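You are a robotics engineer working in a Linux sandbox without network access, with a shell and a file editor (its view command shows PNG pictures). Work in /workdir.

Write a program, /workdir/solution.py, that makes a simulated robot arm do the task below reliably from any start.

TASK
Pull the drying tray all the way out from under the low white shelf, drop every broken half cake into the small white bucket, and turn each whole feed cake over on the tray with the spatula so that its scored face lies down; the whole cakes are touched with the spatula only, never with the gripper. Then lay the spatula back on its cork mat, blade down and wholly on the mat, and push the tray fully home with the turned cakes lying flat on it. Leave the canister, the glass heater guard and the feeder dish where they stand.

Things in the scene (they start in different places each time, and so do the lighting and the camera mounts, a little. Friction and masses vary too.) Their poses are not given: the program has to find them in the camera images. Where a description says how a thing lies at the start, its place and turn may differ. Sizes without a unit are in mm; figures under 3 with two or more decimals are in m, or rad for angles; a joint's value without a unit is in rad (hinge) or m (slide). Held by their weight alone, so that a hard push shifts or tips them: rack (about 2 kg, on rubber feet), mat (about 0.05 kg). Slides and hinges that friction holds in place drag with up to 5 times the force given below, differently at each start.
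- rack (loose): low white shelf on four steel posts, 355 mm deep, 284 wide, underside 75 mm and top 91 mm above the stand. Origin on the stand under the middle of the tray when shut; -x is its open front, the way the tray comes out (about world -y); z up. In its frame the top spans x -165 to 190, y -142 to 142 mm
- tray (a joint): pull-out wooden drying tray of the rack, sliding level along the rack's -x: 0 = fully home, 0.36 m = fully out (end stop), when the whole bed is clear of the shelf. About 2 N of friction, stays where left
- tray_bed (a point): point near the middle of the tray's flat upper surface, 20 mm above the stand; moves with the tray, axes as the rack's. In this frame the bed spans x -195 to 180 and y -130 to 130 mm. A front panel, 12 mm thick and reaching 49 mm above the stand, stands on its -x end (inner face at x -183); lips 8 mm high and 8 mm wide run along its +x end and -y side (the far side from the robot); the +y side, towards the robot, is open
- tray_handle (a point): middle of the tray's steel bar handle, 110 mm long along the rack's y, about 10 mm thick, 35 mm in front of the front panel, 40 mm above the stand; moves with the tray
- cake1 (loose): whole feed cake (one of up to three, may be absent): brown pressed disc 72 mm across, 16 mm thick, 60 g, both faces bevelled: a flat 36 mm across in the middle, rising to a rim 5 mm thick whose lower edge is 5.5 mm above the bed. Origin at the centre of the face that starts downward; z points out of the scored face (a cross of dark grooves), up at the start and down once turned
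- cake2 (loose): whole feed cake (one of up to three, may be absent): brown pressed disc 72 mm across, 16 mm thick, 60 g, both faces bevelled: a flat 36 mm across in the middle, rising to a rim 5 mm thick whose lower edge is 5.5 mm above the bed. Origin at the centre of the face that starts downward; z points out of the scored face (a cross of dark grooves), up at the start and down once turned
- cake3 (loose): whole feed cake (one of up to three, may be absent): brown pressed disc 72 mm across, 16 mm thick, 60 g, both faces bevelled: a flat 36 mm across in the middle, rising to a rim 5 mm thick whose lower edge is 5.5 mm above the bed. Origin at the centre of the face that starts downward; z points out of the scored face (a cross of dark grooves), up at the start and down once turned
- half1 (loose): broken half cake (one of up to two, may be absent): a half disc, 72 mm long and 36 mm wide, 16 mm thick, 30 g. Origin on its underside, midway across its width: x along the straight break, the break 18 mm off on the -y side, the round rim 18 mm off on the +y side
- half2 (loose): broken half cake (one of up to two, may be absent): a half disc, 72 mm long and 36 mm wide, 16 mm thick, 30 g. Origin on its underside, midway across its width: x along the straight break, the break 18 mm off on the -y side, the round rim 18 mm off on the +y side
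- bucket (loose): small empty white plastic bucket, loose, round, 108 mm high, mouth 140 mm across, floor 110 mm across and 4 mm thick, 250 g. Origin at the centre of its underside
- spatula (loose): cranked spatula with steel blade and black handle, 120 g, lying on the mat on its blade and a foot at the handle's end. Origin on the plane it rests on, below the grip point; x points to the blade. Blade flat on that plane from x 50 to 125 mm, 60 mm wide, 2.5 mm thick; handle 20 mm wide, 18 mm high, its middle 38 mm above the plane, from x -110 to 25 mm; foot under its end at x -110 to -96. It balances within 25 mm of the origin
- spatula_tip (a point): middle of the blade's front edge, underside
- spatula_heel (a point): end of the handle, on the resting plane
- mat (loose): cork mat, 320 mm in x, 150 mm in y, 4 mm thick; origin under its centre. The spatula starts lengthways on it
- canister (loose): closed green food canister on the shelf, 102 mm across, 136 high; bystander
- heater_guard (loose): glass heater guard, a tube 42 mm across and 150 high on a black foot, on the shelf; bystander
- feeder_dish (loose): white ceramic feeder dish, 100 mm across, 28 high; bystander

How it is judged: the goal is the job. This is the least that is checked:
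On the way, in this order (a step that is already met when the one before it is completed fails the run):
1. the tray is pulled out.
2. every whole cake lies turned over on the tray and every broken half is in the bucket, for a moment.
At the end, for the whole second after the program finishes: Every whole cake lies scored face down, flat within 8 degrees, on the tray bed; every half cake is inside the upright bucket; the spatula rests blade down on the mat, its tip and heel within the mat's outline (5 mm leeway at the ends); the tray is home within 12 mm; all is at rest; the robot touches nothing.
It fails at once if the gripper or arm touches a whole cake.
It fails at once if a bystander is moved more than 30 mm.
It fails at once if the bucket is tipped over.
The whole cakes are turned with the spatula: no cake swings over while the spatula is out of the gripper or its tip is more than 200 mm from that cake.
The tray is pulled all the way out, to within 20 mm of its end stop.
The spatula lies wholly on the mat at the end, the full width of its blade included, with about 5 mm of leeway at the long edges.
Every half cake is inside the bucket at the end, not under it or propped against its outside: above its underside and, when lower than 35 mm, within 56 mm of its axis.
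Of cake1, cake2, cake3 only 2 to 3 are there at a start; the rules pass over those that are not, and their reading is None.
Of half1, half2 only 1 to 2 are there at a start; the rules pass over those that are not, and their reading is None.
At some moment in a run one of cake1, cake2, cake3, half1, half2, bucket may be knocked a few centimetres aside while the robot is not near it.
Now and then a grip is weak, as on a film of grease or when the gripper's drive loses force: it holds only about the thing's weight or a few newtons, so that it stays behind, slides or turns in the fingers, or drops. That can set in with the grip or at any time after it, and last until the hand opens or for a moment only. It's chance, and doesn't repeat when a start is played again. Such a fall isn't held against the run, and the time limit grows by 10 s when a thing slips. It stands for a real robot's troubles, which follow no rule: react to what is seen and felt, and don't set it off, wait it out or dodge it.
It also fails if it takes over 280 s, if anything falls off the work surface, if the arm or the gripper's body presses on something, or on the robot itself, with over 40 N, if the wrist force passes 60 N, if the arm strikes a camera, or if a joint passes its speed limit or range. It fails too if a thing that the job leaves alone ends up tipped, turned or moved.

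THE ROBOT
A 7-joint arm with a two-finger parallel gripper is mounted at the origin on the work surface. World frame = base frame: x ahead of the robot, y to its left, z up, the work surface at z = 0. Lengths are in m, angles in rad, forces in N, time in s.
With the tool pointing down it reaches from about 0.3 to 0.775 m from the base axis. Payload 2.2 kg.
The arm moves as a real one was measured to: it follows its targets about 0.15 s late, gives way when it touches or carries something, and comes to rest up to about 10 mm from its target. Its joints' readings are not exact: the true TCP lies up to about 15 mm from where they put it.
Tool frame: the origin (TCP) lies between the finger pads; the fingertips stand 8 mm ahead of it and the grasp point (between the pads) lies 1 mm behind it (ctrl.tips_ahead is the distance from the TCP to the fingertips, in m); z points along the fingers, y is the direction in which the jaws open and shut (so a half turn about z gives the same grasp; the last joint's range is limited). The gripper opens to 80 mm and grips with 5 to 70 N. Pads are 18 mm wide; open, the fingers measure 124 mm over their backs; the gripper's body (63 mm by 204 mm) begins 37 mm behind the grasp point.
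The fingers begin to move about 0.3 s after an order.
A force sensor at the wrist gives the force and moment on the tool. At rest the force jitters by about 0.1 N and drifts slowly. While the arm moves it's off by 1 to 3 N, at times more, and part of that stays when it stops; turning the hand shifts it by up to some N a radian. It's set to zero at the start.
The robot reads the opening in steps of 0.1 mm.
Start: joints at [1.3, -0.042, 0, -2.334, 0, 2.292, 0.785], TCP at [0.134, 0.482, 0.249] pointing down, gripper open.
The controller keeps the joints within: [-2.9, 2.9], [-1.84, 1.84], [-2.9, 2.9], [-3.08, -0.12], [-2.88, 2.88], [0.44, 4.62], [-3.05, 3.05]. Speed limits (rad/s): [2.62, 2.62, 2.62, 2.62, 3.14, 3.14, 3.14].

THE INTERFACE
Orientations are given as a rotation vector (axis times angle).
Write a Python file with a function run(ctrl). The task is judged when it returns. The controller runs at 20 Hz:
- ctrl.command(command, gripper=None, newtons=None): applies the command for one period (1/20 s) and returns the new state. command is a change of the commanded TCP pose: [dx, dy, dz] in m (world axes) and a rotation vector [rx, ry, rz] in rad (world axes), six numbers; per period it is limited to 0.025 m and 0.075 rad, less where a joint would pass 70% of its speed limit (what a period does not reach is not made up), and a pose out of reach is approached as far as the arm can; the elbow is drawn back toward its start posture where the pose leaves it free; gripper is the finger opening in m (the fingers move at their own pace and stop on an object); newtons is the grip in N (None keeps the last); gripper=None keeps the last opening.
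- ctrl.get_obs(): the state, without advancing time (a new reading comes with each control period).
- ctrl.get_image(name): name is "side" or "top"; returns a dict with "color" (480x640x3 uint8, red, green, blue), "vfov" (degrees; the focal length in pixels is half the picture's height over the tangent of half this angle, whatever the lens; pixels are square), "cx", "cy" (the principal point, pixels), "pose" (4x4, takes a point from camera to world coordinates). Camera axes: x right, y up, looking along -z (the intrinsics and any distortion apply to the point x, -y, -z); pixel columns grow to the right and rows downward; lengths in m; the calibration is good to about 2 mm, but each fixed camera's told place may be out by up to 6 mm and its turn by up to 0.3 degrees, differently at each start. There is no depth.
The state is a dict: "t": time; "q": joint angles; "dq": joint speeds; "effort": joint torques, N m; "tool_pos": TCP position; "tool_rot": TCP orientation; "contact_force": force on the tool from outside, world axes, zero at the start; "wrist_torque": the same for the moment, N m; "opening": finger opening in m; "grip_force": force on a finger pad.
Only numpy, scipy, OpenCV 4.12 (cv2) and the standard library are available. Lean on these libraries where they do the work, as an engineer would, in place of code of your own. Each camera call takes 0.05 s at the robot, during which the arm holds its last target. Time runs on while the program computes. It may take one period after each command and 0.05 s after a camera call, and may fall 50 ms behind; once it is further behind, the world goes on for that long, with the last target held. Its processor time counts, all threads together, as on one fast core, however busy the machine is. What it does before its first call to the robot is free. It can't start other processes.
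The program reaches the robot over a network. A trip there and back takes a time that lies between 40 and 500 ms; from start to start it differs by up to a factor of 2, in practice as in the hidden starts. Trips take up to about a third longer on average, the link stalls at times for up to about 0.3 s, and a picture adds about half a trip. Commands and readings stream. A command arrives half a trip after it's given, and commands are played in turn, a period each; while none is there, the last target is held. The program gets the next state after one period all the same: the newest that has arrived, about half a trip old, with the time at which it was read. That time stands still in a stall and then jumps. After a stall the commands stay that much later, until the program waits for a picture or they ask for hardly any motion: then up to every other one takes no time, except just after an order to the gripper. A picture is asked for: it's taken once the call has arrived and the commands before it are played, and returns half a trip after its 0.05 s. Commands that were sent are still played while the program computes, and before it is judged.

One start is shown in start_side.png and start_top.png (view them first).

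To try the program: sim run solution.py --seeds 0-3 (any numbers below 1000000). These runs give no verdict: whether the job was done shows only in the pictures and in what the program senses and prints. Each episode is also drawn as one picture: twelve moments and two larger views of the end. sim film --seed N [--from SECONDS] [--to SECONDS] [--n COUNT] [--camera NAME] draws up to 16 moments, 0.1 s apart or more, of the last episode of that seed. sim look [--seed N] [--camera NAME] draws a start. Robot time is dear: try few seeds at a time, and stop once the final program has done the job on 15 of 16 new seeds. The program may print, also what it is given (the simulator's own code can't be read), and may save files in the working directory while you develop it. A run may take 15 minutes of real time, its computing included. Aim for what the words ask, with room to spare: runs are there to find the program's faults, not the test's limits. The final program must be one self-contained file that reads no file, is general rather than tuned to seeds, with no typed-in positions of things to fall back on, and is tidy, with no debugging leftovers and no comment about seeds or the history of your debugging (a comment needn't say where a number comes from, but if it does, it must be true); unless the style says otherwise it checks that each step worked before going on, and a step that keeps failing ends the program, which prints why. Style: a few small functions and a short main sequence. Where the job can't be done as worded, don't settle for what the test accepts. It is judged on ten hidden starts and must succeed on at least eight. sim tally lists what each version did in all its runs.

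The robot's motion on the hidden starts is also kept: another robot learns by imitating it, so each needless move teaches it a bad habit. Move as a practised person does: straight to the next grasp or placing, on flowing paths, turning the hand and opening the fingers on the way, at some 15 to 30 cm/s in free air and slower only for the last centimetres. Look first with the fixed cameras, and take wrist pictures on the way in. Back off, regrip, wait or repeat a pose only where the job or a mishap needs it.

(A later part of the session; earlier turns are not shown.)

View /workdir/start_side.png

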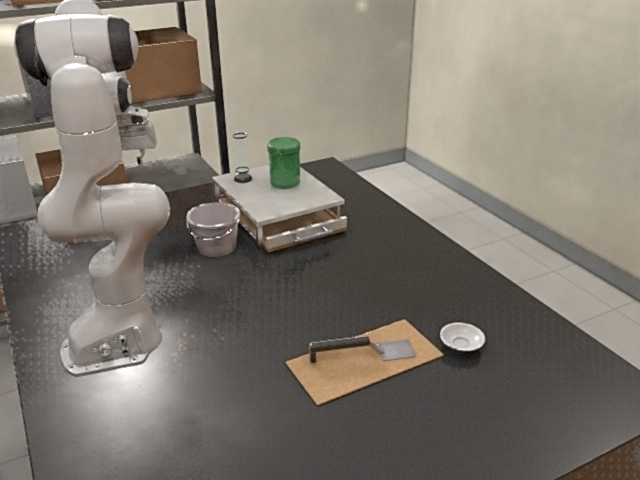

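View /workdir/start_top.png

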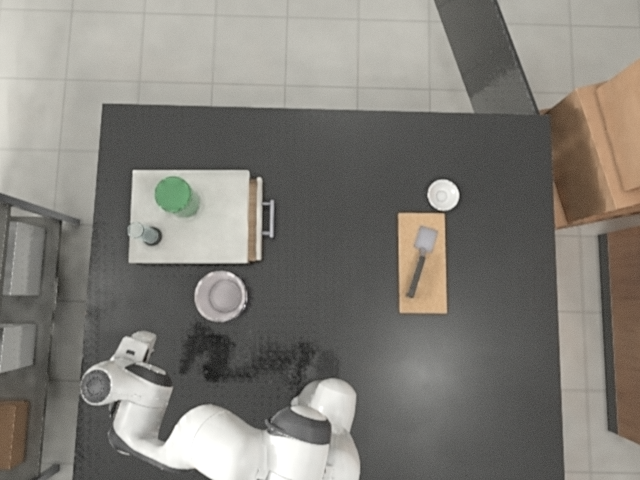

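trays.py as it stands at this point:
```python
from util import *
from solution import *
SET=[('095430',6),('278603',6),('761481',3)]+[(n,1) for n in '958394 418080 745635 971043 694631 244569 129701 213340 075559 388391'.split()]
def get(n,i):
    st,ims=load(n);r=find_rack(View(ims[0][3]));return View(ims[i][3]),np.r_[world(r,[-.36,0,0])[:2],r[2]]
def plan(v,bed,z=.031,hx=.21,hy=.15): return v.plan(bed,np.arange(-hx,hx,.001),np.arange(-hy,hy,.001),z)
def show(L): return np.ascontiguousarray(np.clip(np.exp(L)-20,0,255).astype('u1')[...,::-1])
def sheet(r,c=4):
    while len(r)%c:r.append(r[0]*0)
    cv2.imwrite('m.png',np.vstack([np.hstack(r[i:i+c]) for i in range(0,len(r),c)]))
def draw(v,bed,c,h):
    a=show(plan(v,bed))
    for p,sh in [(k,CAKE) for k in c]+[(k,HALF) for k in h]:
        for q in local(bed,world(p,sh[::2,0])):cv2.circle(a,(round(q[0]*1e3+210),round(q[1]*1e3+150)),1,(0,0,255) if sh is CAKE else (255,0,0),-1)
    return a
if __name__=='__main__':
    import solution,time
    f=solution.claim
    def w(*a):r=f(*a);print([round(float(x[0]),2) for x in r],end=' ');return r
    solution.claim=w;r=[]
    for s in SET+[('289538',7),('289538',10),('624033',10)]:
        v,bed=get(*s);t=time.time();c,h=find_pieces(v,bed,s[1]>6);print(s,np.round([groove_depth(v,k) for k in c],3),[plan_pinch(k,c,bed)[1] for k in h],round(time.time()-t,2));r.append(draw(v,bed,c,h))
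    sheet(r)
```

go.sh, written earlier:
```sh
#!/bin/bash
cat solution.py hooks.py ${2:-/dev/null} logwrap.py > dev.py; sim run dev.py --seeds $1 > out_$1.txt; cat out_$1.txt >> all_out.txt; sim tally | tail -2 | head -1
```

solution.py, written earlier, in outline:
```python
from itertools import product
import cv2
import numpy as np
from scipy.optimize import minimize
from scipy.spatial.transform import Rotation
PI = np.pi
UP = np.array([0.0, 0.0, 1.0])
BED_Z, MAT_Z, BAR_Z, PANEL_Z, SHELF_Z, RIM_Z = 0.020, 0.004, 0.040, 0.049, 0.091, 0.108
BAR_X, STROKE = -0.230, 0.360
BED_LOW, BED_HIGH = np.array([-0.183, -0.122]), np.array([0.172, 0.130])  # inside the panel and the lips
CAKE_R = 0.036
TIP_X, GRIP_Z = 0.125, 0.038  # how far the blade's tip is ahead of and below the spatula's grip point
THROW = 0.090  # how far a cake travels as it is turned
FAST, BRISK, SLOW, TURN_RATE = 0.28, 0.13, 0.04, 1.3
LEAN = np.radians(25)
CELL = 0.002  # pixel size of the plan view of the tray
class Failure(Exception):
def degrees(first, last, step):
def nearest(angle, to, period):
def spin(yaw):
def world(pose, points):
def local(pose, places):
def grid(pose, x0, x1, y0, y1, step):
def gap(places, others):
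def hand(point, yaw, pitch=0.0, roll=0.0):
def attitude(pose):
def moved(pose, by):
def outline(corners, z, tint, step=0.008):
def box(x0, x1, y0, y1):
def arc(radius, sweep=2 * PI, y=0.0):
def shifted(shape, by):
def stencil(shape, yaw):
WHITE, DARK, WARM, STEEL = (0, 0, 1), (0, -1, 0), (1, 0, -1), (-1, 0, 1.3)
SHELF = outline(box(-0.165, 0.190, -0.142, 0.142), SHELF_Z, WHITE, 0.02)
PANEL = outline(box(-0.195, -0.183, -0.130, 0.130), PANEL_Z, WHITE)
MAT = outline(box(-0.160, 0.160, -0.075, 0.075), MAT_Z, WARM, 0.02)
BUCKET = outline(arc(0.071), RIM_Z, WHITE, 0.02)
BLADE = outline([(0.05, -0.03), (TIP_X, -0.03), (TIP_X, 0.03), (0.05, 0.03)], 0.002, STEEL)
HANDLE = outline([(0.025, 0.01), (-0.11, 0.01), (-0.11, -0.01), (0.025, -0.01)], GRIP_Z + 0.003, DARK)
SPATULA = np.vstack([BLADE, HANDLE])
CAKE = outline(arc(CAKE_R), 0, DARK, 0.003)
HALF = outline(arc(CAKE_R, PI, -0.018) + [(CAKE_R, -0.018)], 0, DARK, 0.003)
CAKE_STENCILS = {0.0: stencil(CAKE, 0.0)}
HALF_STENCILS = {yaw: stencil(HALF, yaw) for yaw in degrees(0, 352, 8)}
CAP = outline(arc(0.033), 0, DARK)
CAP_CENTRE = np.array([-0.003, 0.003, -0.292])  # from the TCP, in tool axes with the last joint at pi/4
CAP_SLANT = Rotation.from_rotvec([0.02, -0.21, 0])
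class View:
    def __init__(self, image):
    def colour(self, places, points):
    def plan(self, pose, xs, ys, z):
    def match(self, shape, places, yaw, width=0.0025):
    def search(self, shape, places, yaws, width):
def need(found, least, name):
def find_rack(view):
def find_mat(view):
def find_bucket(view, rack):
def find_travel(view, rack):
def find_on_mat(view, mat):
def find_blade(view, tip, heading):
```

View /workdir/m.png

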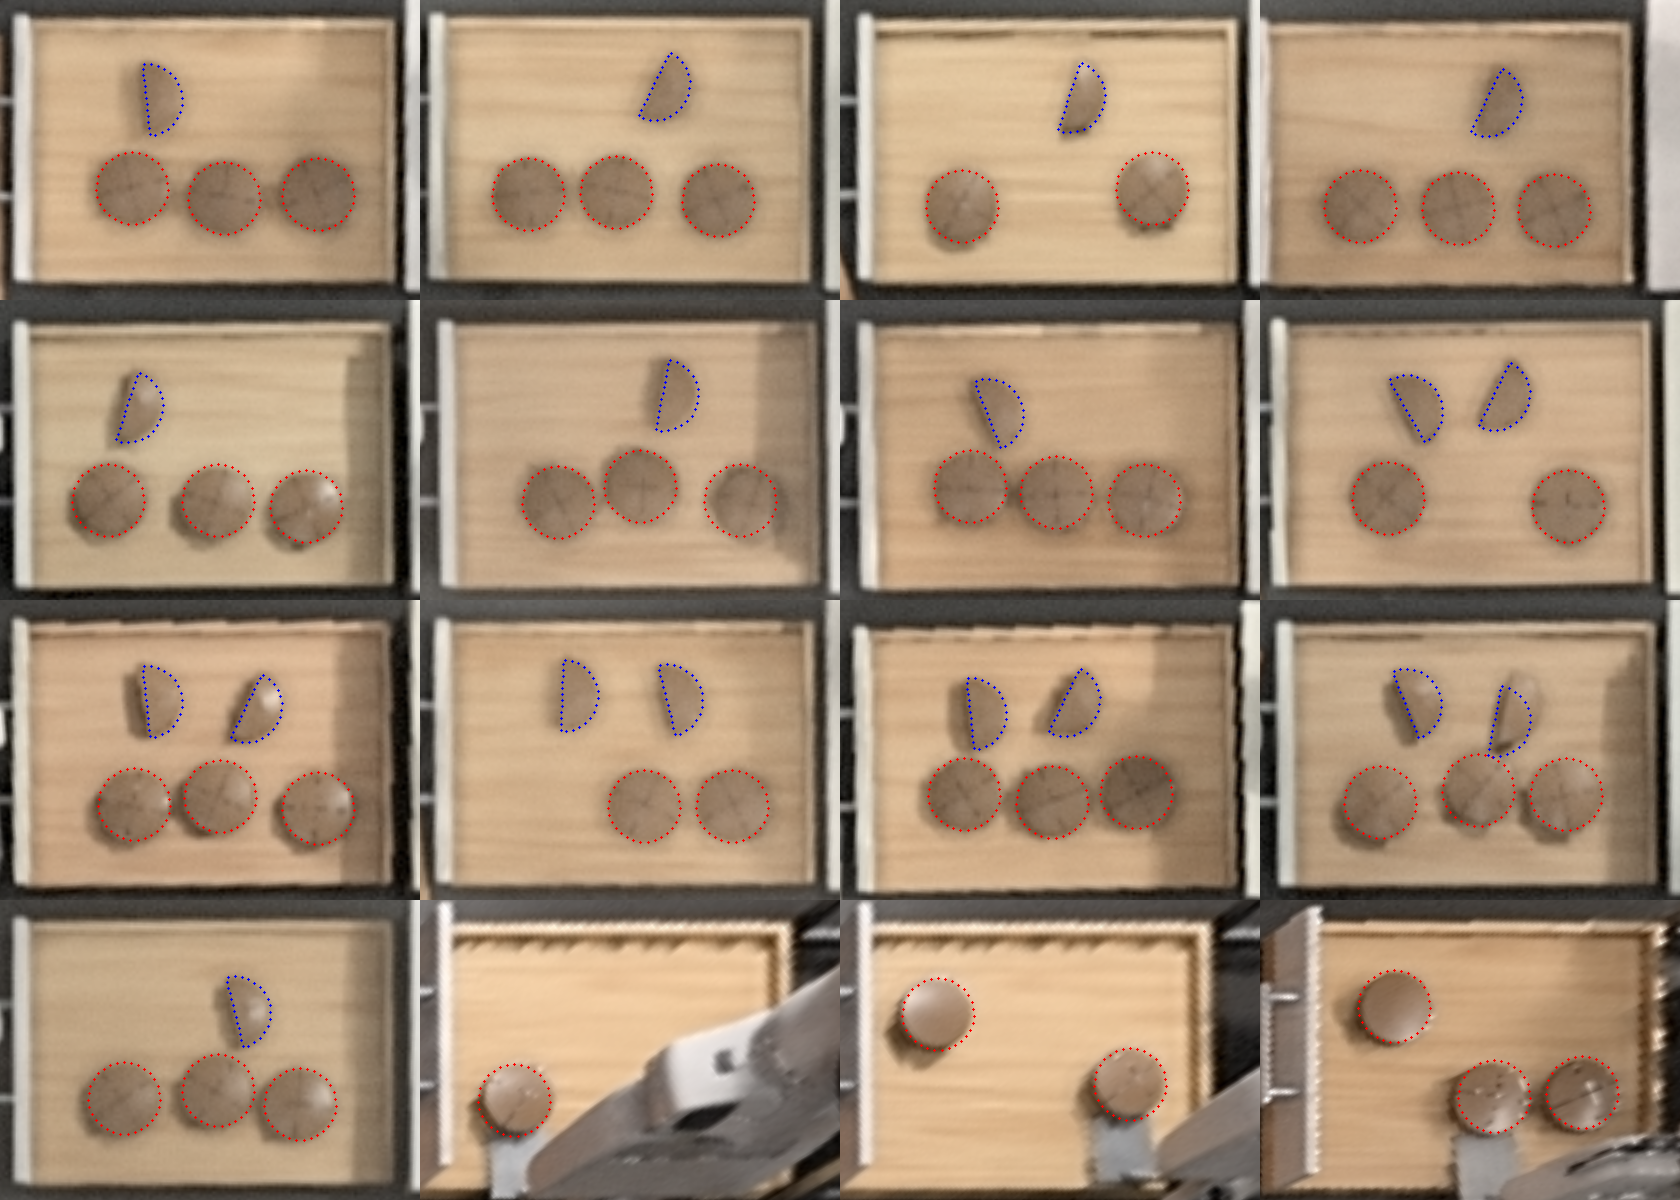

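```bash
cd /workdir; ./go.sh 11-12; cat out_11-12.txt
```

```text
version 7, dev.py: 2 runs, on seeds 11-12; peak wrist force 15 N, highest fall 71 mm, largest shift of a thing to be left alone 1 mm
seed 11: ran (41.27 s, 0.33 s of it while the program computed)
  peaks (forces smoothed over 0.04 s; joint_speed as a share of its limit): {'wrist_N': 11.29, 'joint_speed': 0.71}
  printed:
    0.0 find_cap ([-7, 0] 0.765)
    0.0 find_travel 0.004
    3.7 approach False at [470, 15, 54, -71, 28, 422] err [-11, -3, 14, 3, 28, -15] F [-0.6  0.6 -0.3] op 32.0
    5.3 find_cap ([-6, 4] 0.768)
    10.2 find_travel 0.359
    10.2 find_bucket [269, 323, 91]
    10.2 claim [(1.55, 84, 38), (1.55, -92, 38), (1.49, -6, 42)]
    10.2 claim [(1.59, -64, -46), (1.53, 26, -48), (1.01, 82, -18)]
    10.2 plan_pinch ([513, -175, -179] 0.064)
    12.7 approach True at [503, -171, 29, -176, 16, 13] err [-9, 4, 11, 2, 16, 13] F [-1.1  0.6  3.3] op 64.0
    14.1 grip_half shift [-6, 4, -7] at [510, -173, 28, -176, 3, 9] err [-3, 2, -2, 3, 3, 9] F [-1.   0.6  0.5] op 34.7
    14.3 find_cap ([-4, 3] 0.814)
    14.3 find_bucket [268, 322, 60]
    18.8 drop_in_bucket True
    19.1 claim [(1.63, -92, 36), (1.62, 84, 38), (1.55, -4, 44)]
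    19.1 claim [(1.55, 26, -48)]
    19.1 plan_pinch ([522, -86, 520] 0.064)
    23.0 approach True at [512, -82, 27, 507, 15, 5] err [-9, 3, 12, -12, 15, 5] F [-1.6  0.4  3.4] op 64.0
    24.4 grip_half shift [-4, 3, -7] at [520, -84, 28, 524, 0, -3] err [-2, 1, -2, 4, 0, -3] F [-0.7 -0.1  1.6] op 34.1
    24.6 find_cap ([-5, 2] 0.810)
    24.6 find_bucket [191, 46, 99]
    28.4 drop_in_bucket True
    28.6 claim [(1.65, 84, 38), (1.61, -94, 36), (1.54, -4, 44)]
    28.6 claim []
    30.9 claim [(1.65, -92, 36), (1.52, 86, 34), (1.5, -6, 42)]
    30.9 claim []
    30.9 find_bucket [269, 323, 84]
    30.9 find_strays ([253, 105, 1742])
    30.9 plan_pinch ([253, 105, -876] 0.064)
    34.7 approach False at [256, 106, 24, -873, -16, -21] err [3, 1, 32, 3, -16, -21] F [-0.4  0.7 -0.3] op 64.0
    36.2 grip_half shift [-5, 2, -7] at [260, 115, 27, -885, 14, -1] err [7, 9, 17, -9, 14, -1] F [-0.5 -0.2  0.1] op 1.4
    36.4 find_cap ([-8, 4] 0.767)
    36.4 find_bucket [187, 26, 7]
    37.4 drop_in_bucket False
    37.6 claim [(1.61, -92, 36), (1.61, 84, 38), (1.55, -4, 44)]
    37.6 claim []
    39.9 claim [(1.63, -92, 36), (1.58, 84, 38), (1.46, -6, 44)]
    39.9 claim [(1.06, 82, -18)]
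    Stopped: there is no room for the fingers beside a half cake
    LOG data/run_21062733552.pkl
seed 12: ran (63.49 s, 0.5 s of it while the program computed)
  peaks (forces smoothed over 0.04 s; joint_speed as a share of its limit): {'wrist_N': 14.9, 'joint_speed': 0.53}
  printed:
    0.0 find_cap ([2, 4] 0.798)
    0.0 find_travel 0.008
    3.6 approach False at [506, 118, 49, -51, 25, 423] err [-8, -3, 9, 4, 25, -13] F [-0.2 -0.3 -0.5] op 32.0
    4.9 find_cap ([1, 9] 0.751)
    9.7 find_travel 0.358
    9.7 find_bucket [272, 335, 32]
    9.7 claim [(1.45, -94, 48), (1.41, 90, 42), (1.29, 2, 38)]
    9.7 claim [(1.32, -50, -54), (1.29, 34, -28)]
    9.7 plan_pinch ([559, -53, -438] 0.064)
    12.2 approach True at [552, -52, 29, -434, 19, 1] err [-7, 1, 9, 5, 19, 1] F [-1.7  0.2  4.8] op 64.0
    13.6 grip_half shift [1, 9, -7] at [558, -51, 26, -433, 8, 1] err [-1, 2, -4, 6, 8, 1] F [-0.7  1.2  0.7] op 35.2
    13.8 find_cap ([1, 7] 0.781)
    13.8 find_bucket [272, 335, 50]
    17.9 drop_in_bucket True
    18.1 claim [(1.49, -94, 48), (1.42, 8, 6), (1.36, 90, 42)]
    18.1 claim [(1.12, 58, -58)]
    18.1 plan_pinch ([569, 55, 399] 0.064)
    21.5 approach True at [562, 55, 28, 389, 19, -4] err [-7, 0, 9, -10, 19, -4] F [-1.2 -0.2  1.7] op 64.0
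    22.9 grip_half shift [1, 7, -7] at [568, 54, 28, 390, 7, 0] err [-1, 0, -2, -10, 7, 0] F [-1.4 -1.   2.1] op 35.4
    23.1 find_cap ([1, 7] 0.768)
    23.1 find_bucket [272, 334, 54]
    27.0 drop_in_bucket True
    27.1 claim [(1.47, -94, 48), (1.41, 14, 0), (1.35, 90, 42)]
    27.1 claim []
    27.1 find_on_mat [432, -312, 80]
    27.1 find_on_mat [432, -312, 80]
    27.1 find ([432, -312, 80] 0.004 0.004)
    30.7 approach False at [426, -305, 60, 74, 24, 0] err [-6, 6, 18, -6, 24, 0] F [-0.9  0.7 -0.6] op 50.0
    32.2 find_cap ([2, 8] 0.807)
    32.2 take (True [127, 0, -38]) at [430, -308, 43, 80, 7, 12] err [-3, 3, 1, 0, 7, 12] F [-3.   1.5  6.5] op 19.6
    34.4 claim [(1.44, -94, 48), (1.42, 12, 0), (1.41, 90, 42)]
    34.4 groove_depth 0.039
    34.4 groove_depth 0.045
    34.4 groove_depth 0.033
    34.4 find_blade ([3, -3, 0] 0.525)
    34.4 check (True [130, -3, -38])
    34.4 plan_turn ([455, -92, -54] 0.008)
    38.7 turn_cake None
    40.0 claim [(1.43, 14, 0), (1.43, -98, -42), (1.42, 90, 42)]
    40.0 groove_depth 0.011
    40.0 groove_depth 0.036
    40.0 groove_depth 0.031
    40.0 find_blade ([-4, -1, 0] 0.514)
    40.0 check (True [126, -4, -38])
    40.0 plan_turn ([509, 14, 504] 0.008)
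    44.4 turn_cake None
    45.8 find_cap ([4, 7] 0.801)
    45.8 claim [(1.49, -98, -40), (1.43, 90, 42), (1.36, 60, -78)]
    45.8 groove_depth 0.007
    45.8 groove_depth 0.006
    45.8 groove_depth 0.029
    45.8 find_blade ([-3, 2, 0] 0.490)
    45.8 check (True [123, -2, -38])
    45.8 plan_turn ([471, 92, 365] 0.005)
    50.1 turn_cake None
    51.5 claim [(1.45, -98, -40), (1.31, 52, -70), (1.26, 126, -44)]
    51.5 groove_depth 0.008
    51.5 groove_depth 0.008
    51.5 groove_depth 0.009
    55.7 lay None
    62.0 find_travel 0.001
    62.0 find_on_mat [449, -306, 93]
    LOG data/run_21107646412.pkl
seed 11 drawn, picture: /workdir/pics/film_30_11.png
seed 12 drawn, picture: /workdir/pics/film_30_12.png
2 run
```

View /workdir/pics/film_30_12.png

```bash
cd /workdir; python3 -c "
from trays import *
st,ims=load('733552');r=[crop(ims[i][3],150,130,340,290,1.8) for i in (2,3,5,7)]
st,ims=load('646412');r+=[crop(ims[i][3],150,130,340,290,1.8) for i in (2,3,4,5,6)]
sheet(r,3)
st,ims=load('733552');dq=np.array([s[2]['dq'] for s in st])/[2.62,2.62,2.62,2.62,3.14,3.14,3.14];q=np.array([s[2]['q'] for s in st])
for i in np.where(abs(dq).max(1)>.55)[0][::2]:print('  ',round(st[i][2]['t'],2),st[i][2]['tool_pos'],dq[i],q[i])
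"
```

View /workdir/m.png

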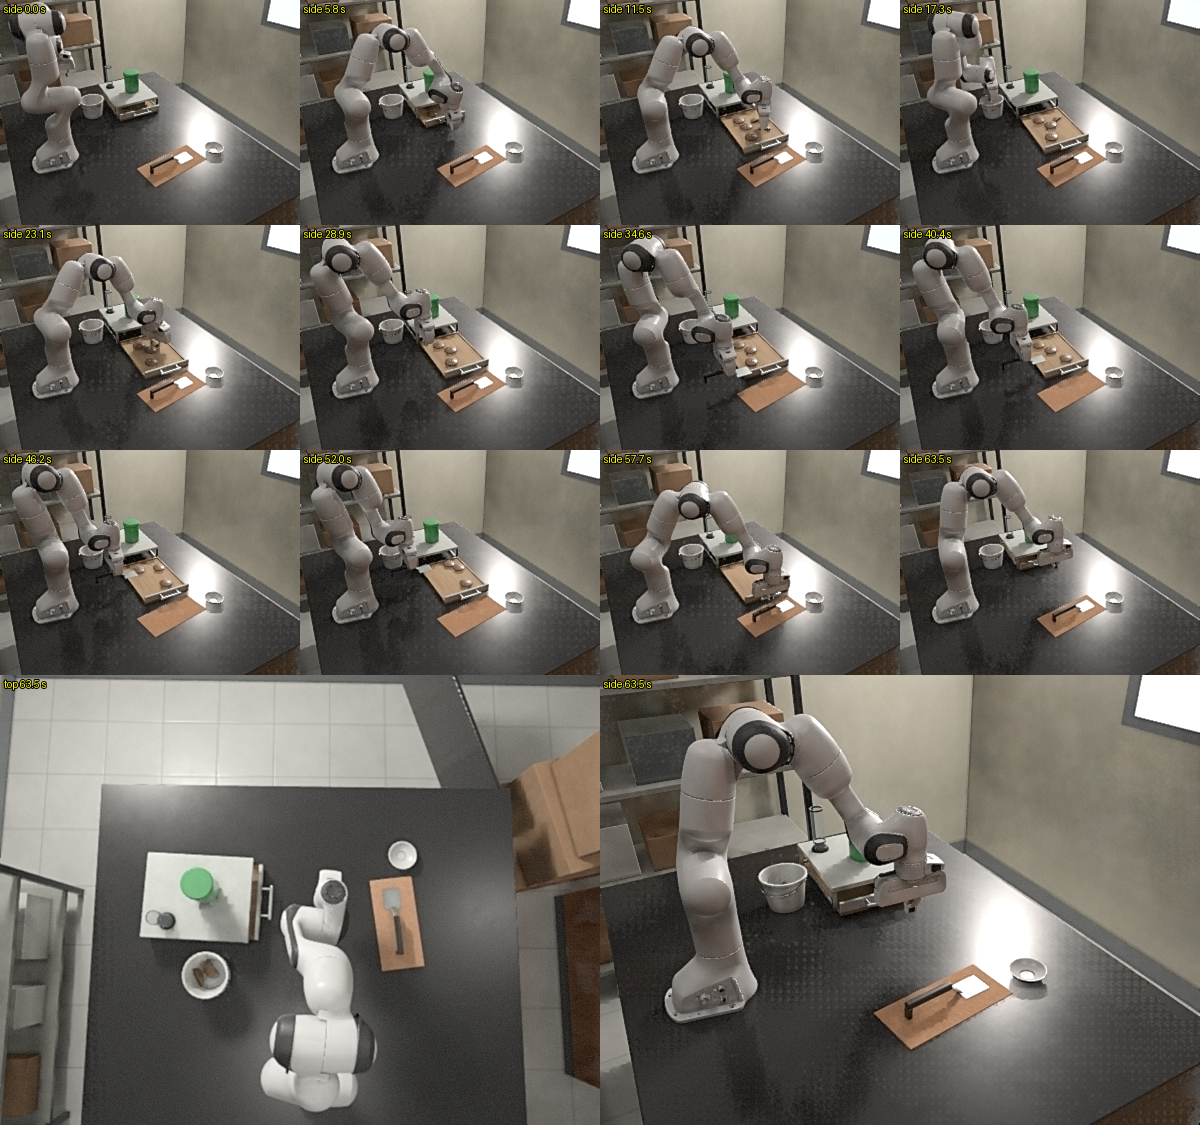

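```text
   2.76 [0.37  0.02  0.176] [ 0.429  0.511 -0.377  0.308  0.576  0.    -0.501] [ 0.705 -0.344 -0.822 -2.815  0.27   2.562  0.569]
   2.86 [0.393 0.011 0.161] [ 0.355  0.548 -0.303  0.304  0.666 -0.046 -0.55 ] [ 0.812 -0.205 -0.915 -2.735  0.468  2.56   0.402]
   2.97 [0.417 0.002 0.148] [ 0.012  0.577  0.006  0.359  0.596 -0.197 -0.476] [ 0.869 -0.044 -0.962 -2.642  0.69   2.514  0.222]
   32.92 [0.301 0.026 0.091] [ 0.025 -0.009  0.356 -0.022 -0.096  0.024  0.551] [-0.169 -0.116  0.348 -3.013  0.525  2.902  1.142]
   33.03 [0.295 0.058 0.089] [ 0.008  0.     0.37  -0.01  -0.116 -0.     0.568] [-0.165 -0.117  0.459 -3.017  0.483  2.905  1.349]
   33.43 [0.259 0.108 0.073] [-0.251  0.113  0.029 -0.042 -0.601  0.122  0.43 ] [-0.225 -0.087  0.713 -3.063  0.214  2.971  1.907]
   33.52 [0.259 0.105 0.068] [-0.213  0.135 -0.07   0.007 -0.678  0.09   0.452] [-0.278 -0.06   0.709 -3.066  0.045  2.998  2.022]
   33.62 [0.26  0.104 0.063] [-0.026  0.136 -0.253  0.045 -0.703  0.052  0.476] [-0.314 -0.021  0.665 -3.059 -0.192  3.023  2.18 ]
   33.72 [0.261 0.104 0.06 ] [ 0.1    0.138 -0.375  0.067 -0.663  0.038  0.449] [-0.305  0.012  0.588 -3.045 -0.393  3.035  2.316]
   36.91 [0.273 0.118 0.044] [-0.346 -0.127  0.505 -0.059  0.619 -0.041 -0.551] [-0.182  0.147  0.385 -2.975 -0.608  3.101  2.436]
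   37.02 [0.279 0.116 0.052] [-0.19  -0.146  0.371 -0.043  0.647 -0.068 -0.566] [-0.265  0.104  0.521 -2.99  -0.37   3.081  2.227]
   37.12 [0.283 0.111 0.059] [-0.052 -0.162  0.243 -0.025  0.677 -0.101 -0.617] [-0.298  0.065  0.604 -2.999 -0.162  3.055  2.043]
   37.23 [0.286 0.103 0.066] [ 0.083 -0.222  0.03  -0.011  0.612 -0.177 -0.689] [-0.294  0.016  0.642 -3.004  0.045  3.013  1.837]
   37.31 [0.287 0.094 0.075] [ 0.182 -0.316 -0.133 -0.011  0.46  -0.261 -0.684] [-0.265 -0.043  0.631 -3.006  0.187  2.956  1.655]
```

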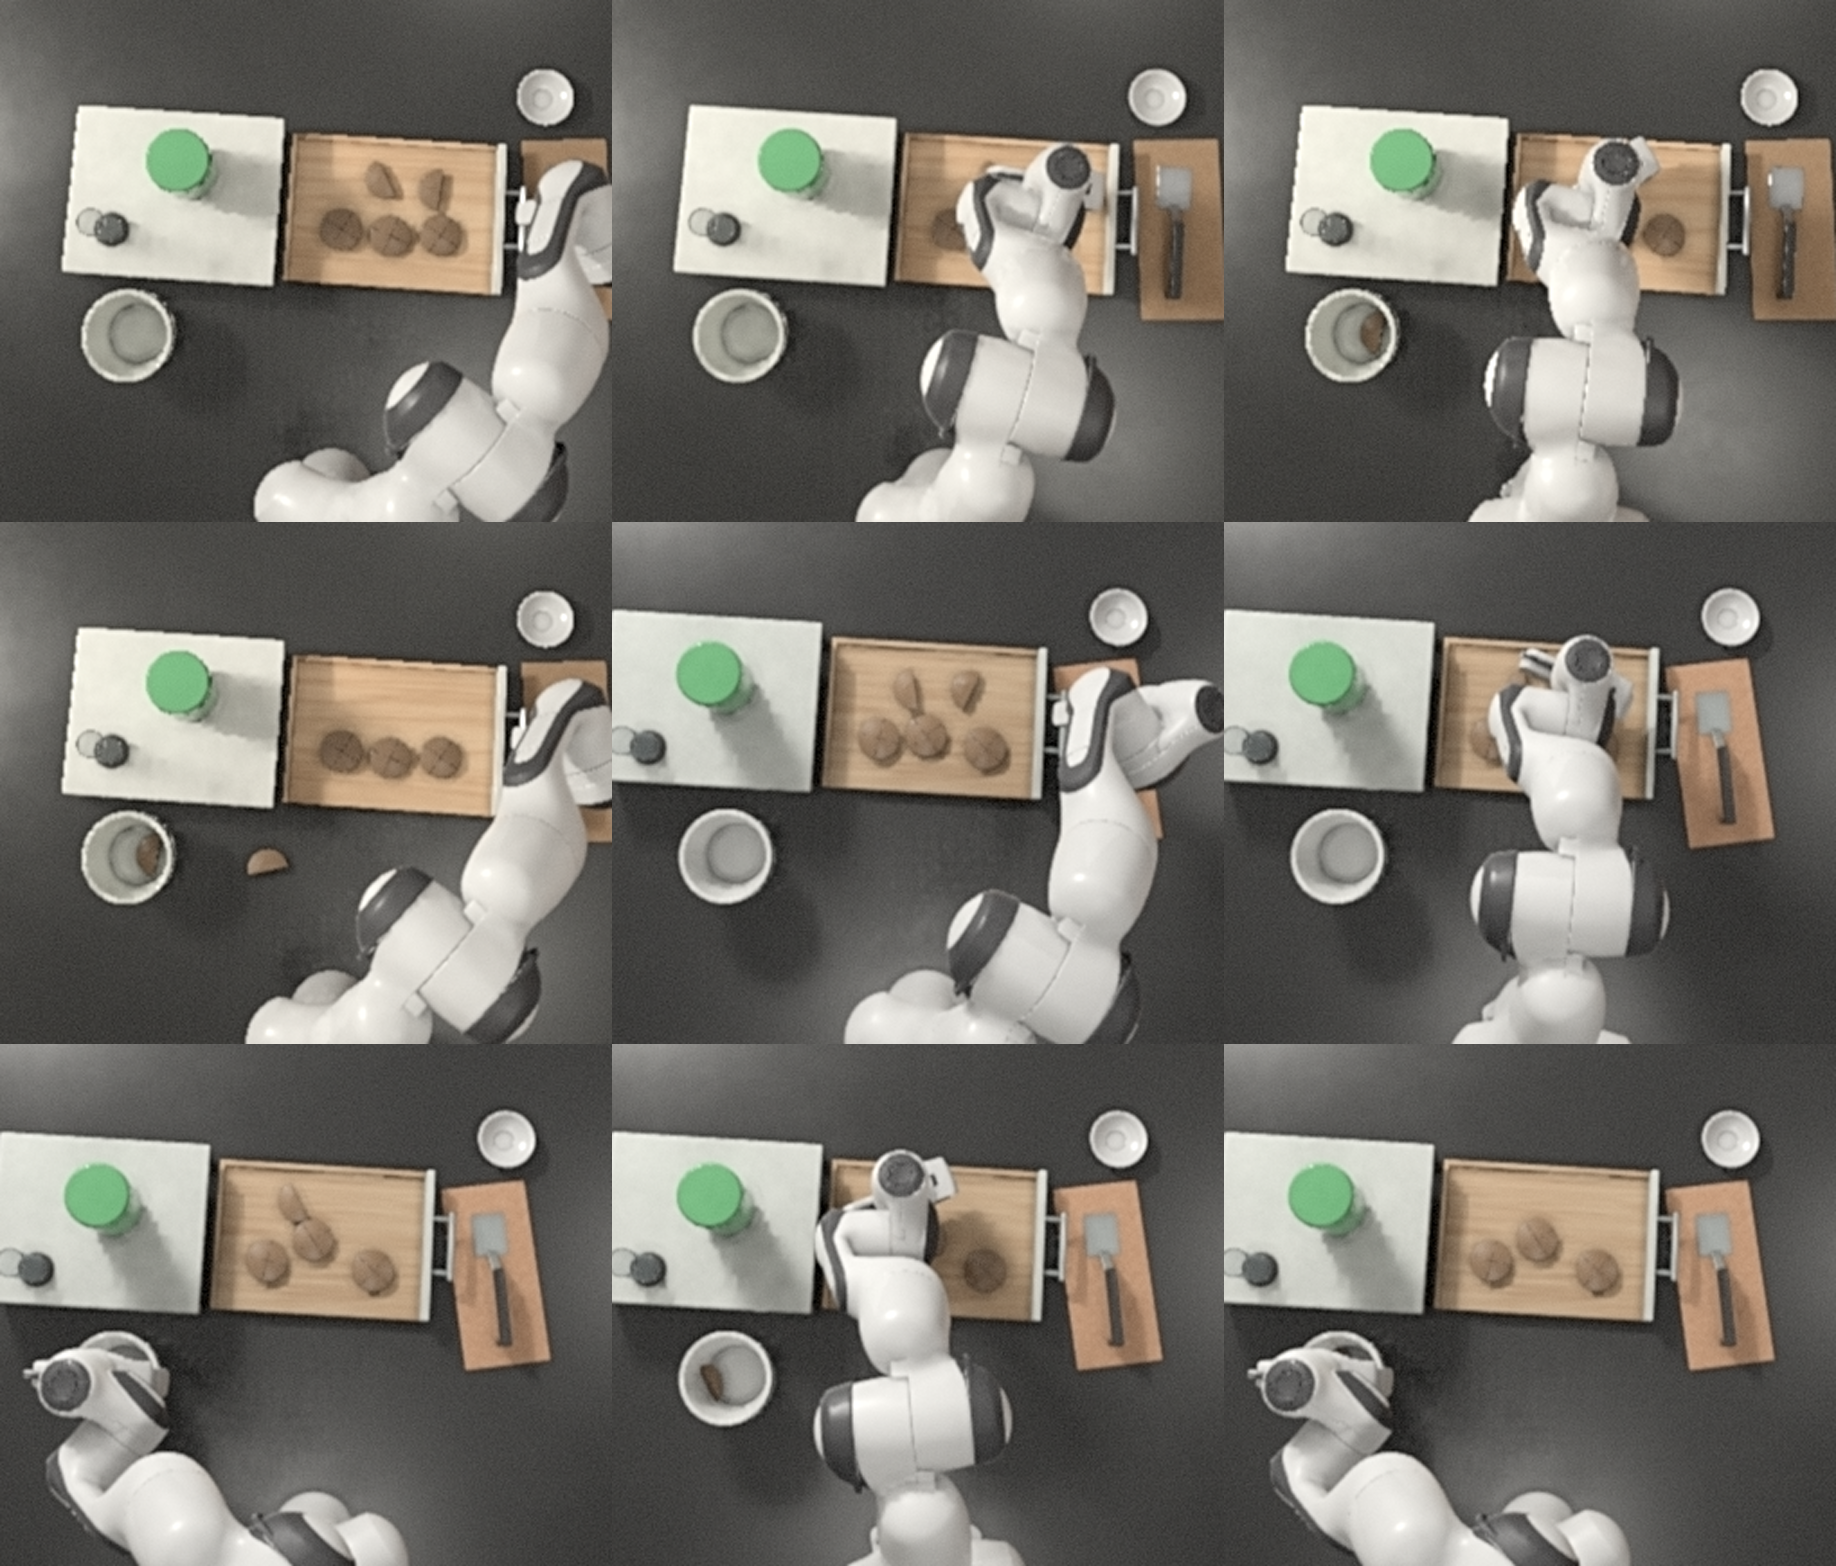

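```bash
cd /workdir; cat > t8.py <<'E'
from trays import *
import solution
for ro,ri in((.071,None),(.073,None),(.075,None),(.073,.064),(.073,.062),(.072,.066)):
    sh=outline(arc(ro),RIM_Z,WHITE,.02)
    if ri: sh=np.vstack([sh,outline(arc(ri),RIM_Z,DARK,.02)])
    o=[]
    for d in starts():
        v=View(d['top']);o.append(v.search(sh,grid(find_rack(v),-.25,.25,.19,.42,.004),[0.],.003)[1])
    st,ims=load('733552');v=View(ims[5][3]);r=find_rack(v)
    print(ro,ri,np.round(o,2),'elbow',round(v.search(sh,grid(r,-.4,-.1,.19,.42,.004),[0.],.003)[1],2))
r=[]
for s in [('733552',2),('733552',9),('646412',2),('646412',4),('745635',1),('129701',1)]:
    v,bed=get(*s);xs, ys = np.arange(-0.182, 0.172, CELL), np.arange(-0.120, 0.128, CELL);L=tray_layers(v,bed,xs,ys)
    r+=[draw(v,bed,*find_pieces(v,bed)),cv2.resize(np.dstack([(L[...,0]*255).astype('u1')]*3),(420,300))]
sheet(r)
E
python3 t8.py
```

View /workdir/m.png

```text
0.071 None [0.4  0.38 0.4  0.36 0.44 0.45 0.4  0.45] elbow 0.36
0.073 None [0.71 0.71 0.67 0.66 0.72 0.73 0.72 0.71] elbow 0.34
0.075 None [0.82 0.82 0.8  0.79 0.8  0.83 0.82 0.8 ] elbow 0.32
0.073 0.064 [0.6  0.51 0.48 0.5  0.53 0.63 0.56 0.55] elbow 0.2
0.073 0.062 [0.57 0.46 0.43 0.46 0.47 0.58 0.49 0.5 ] elbow 0.22
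0.072 0.066 [0.54 0.47 0.42 0.46 0.51 0.58 0.53 0.51] elbow 0.16
```

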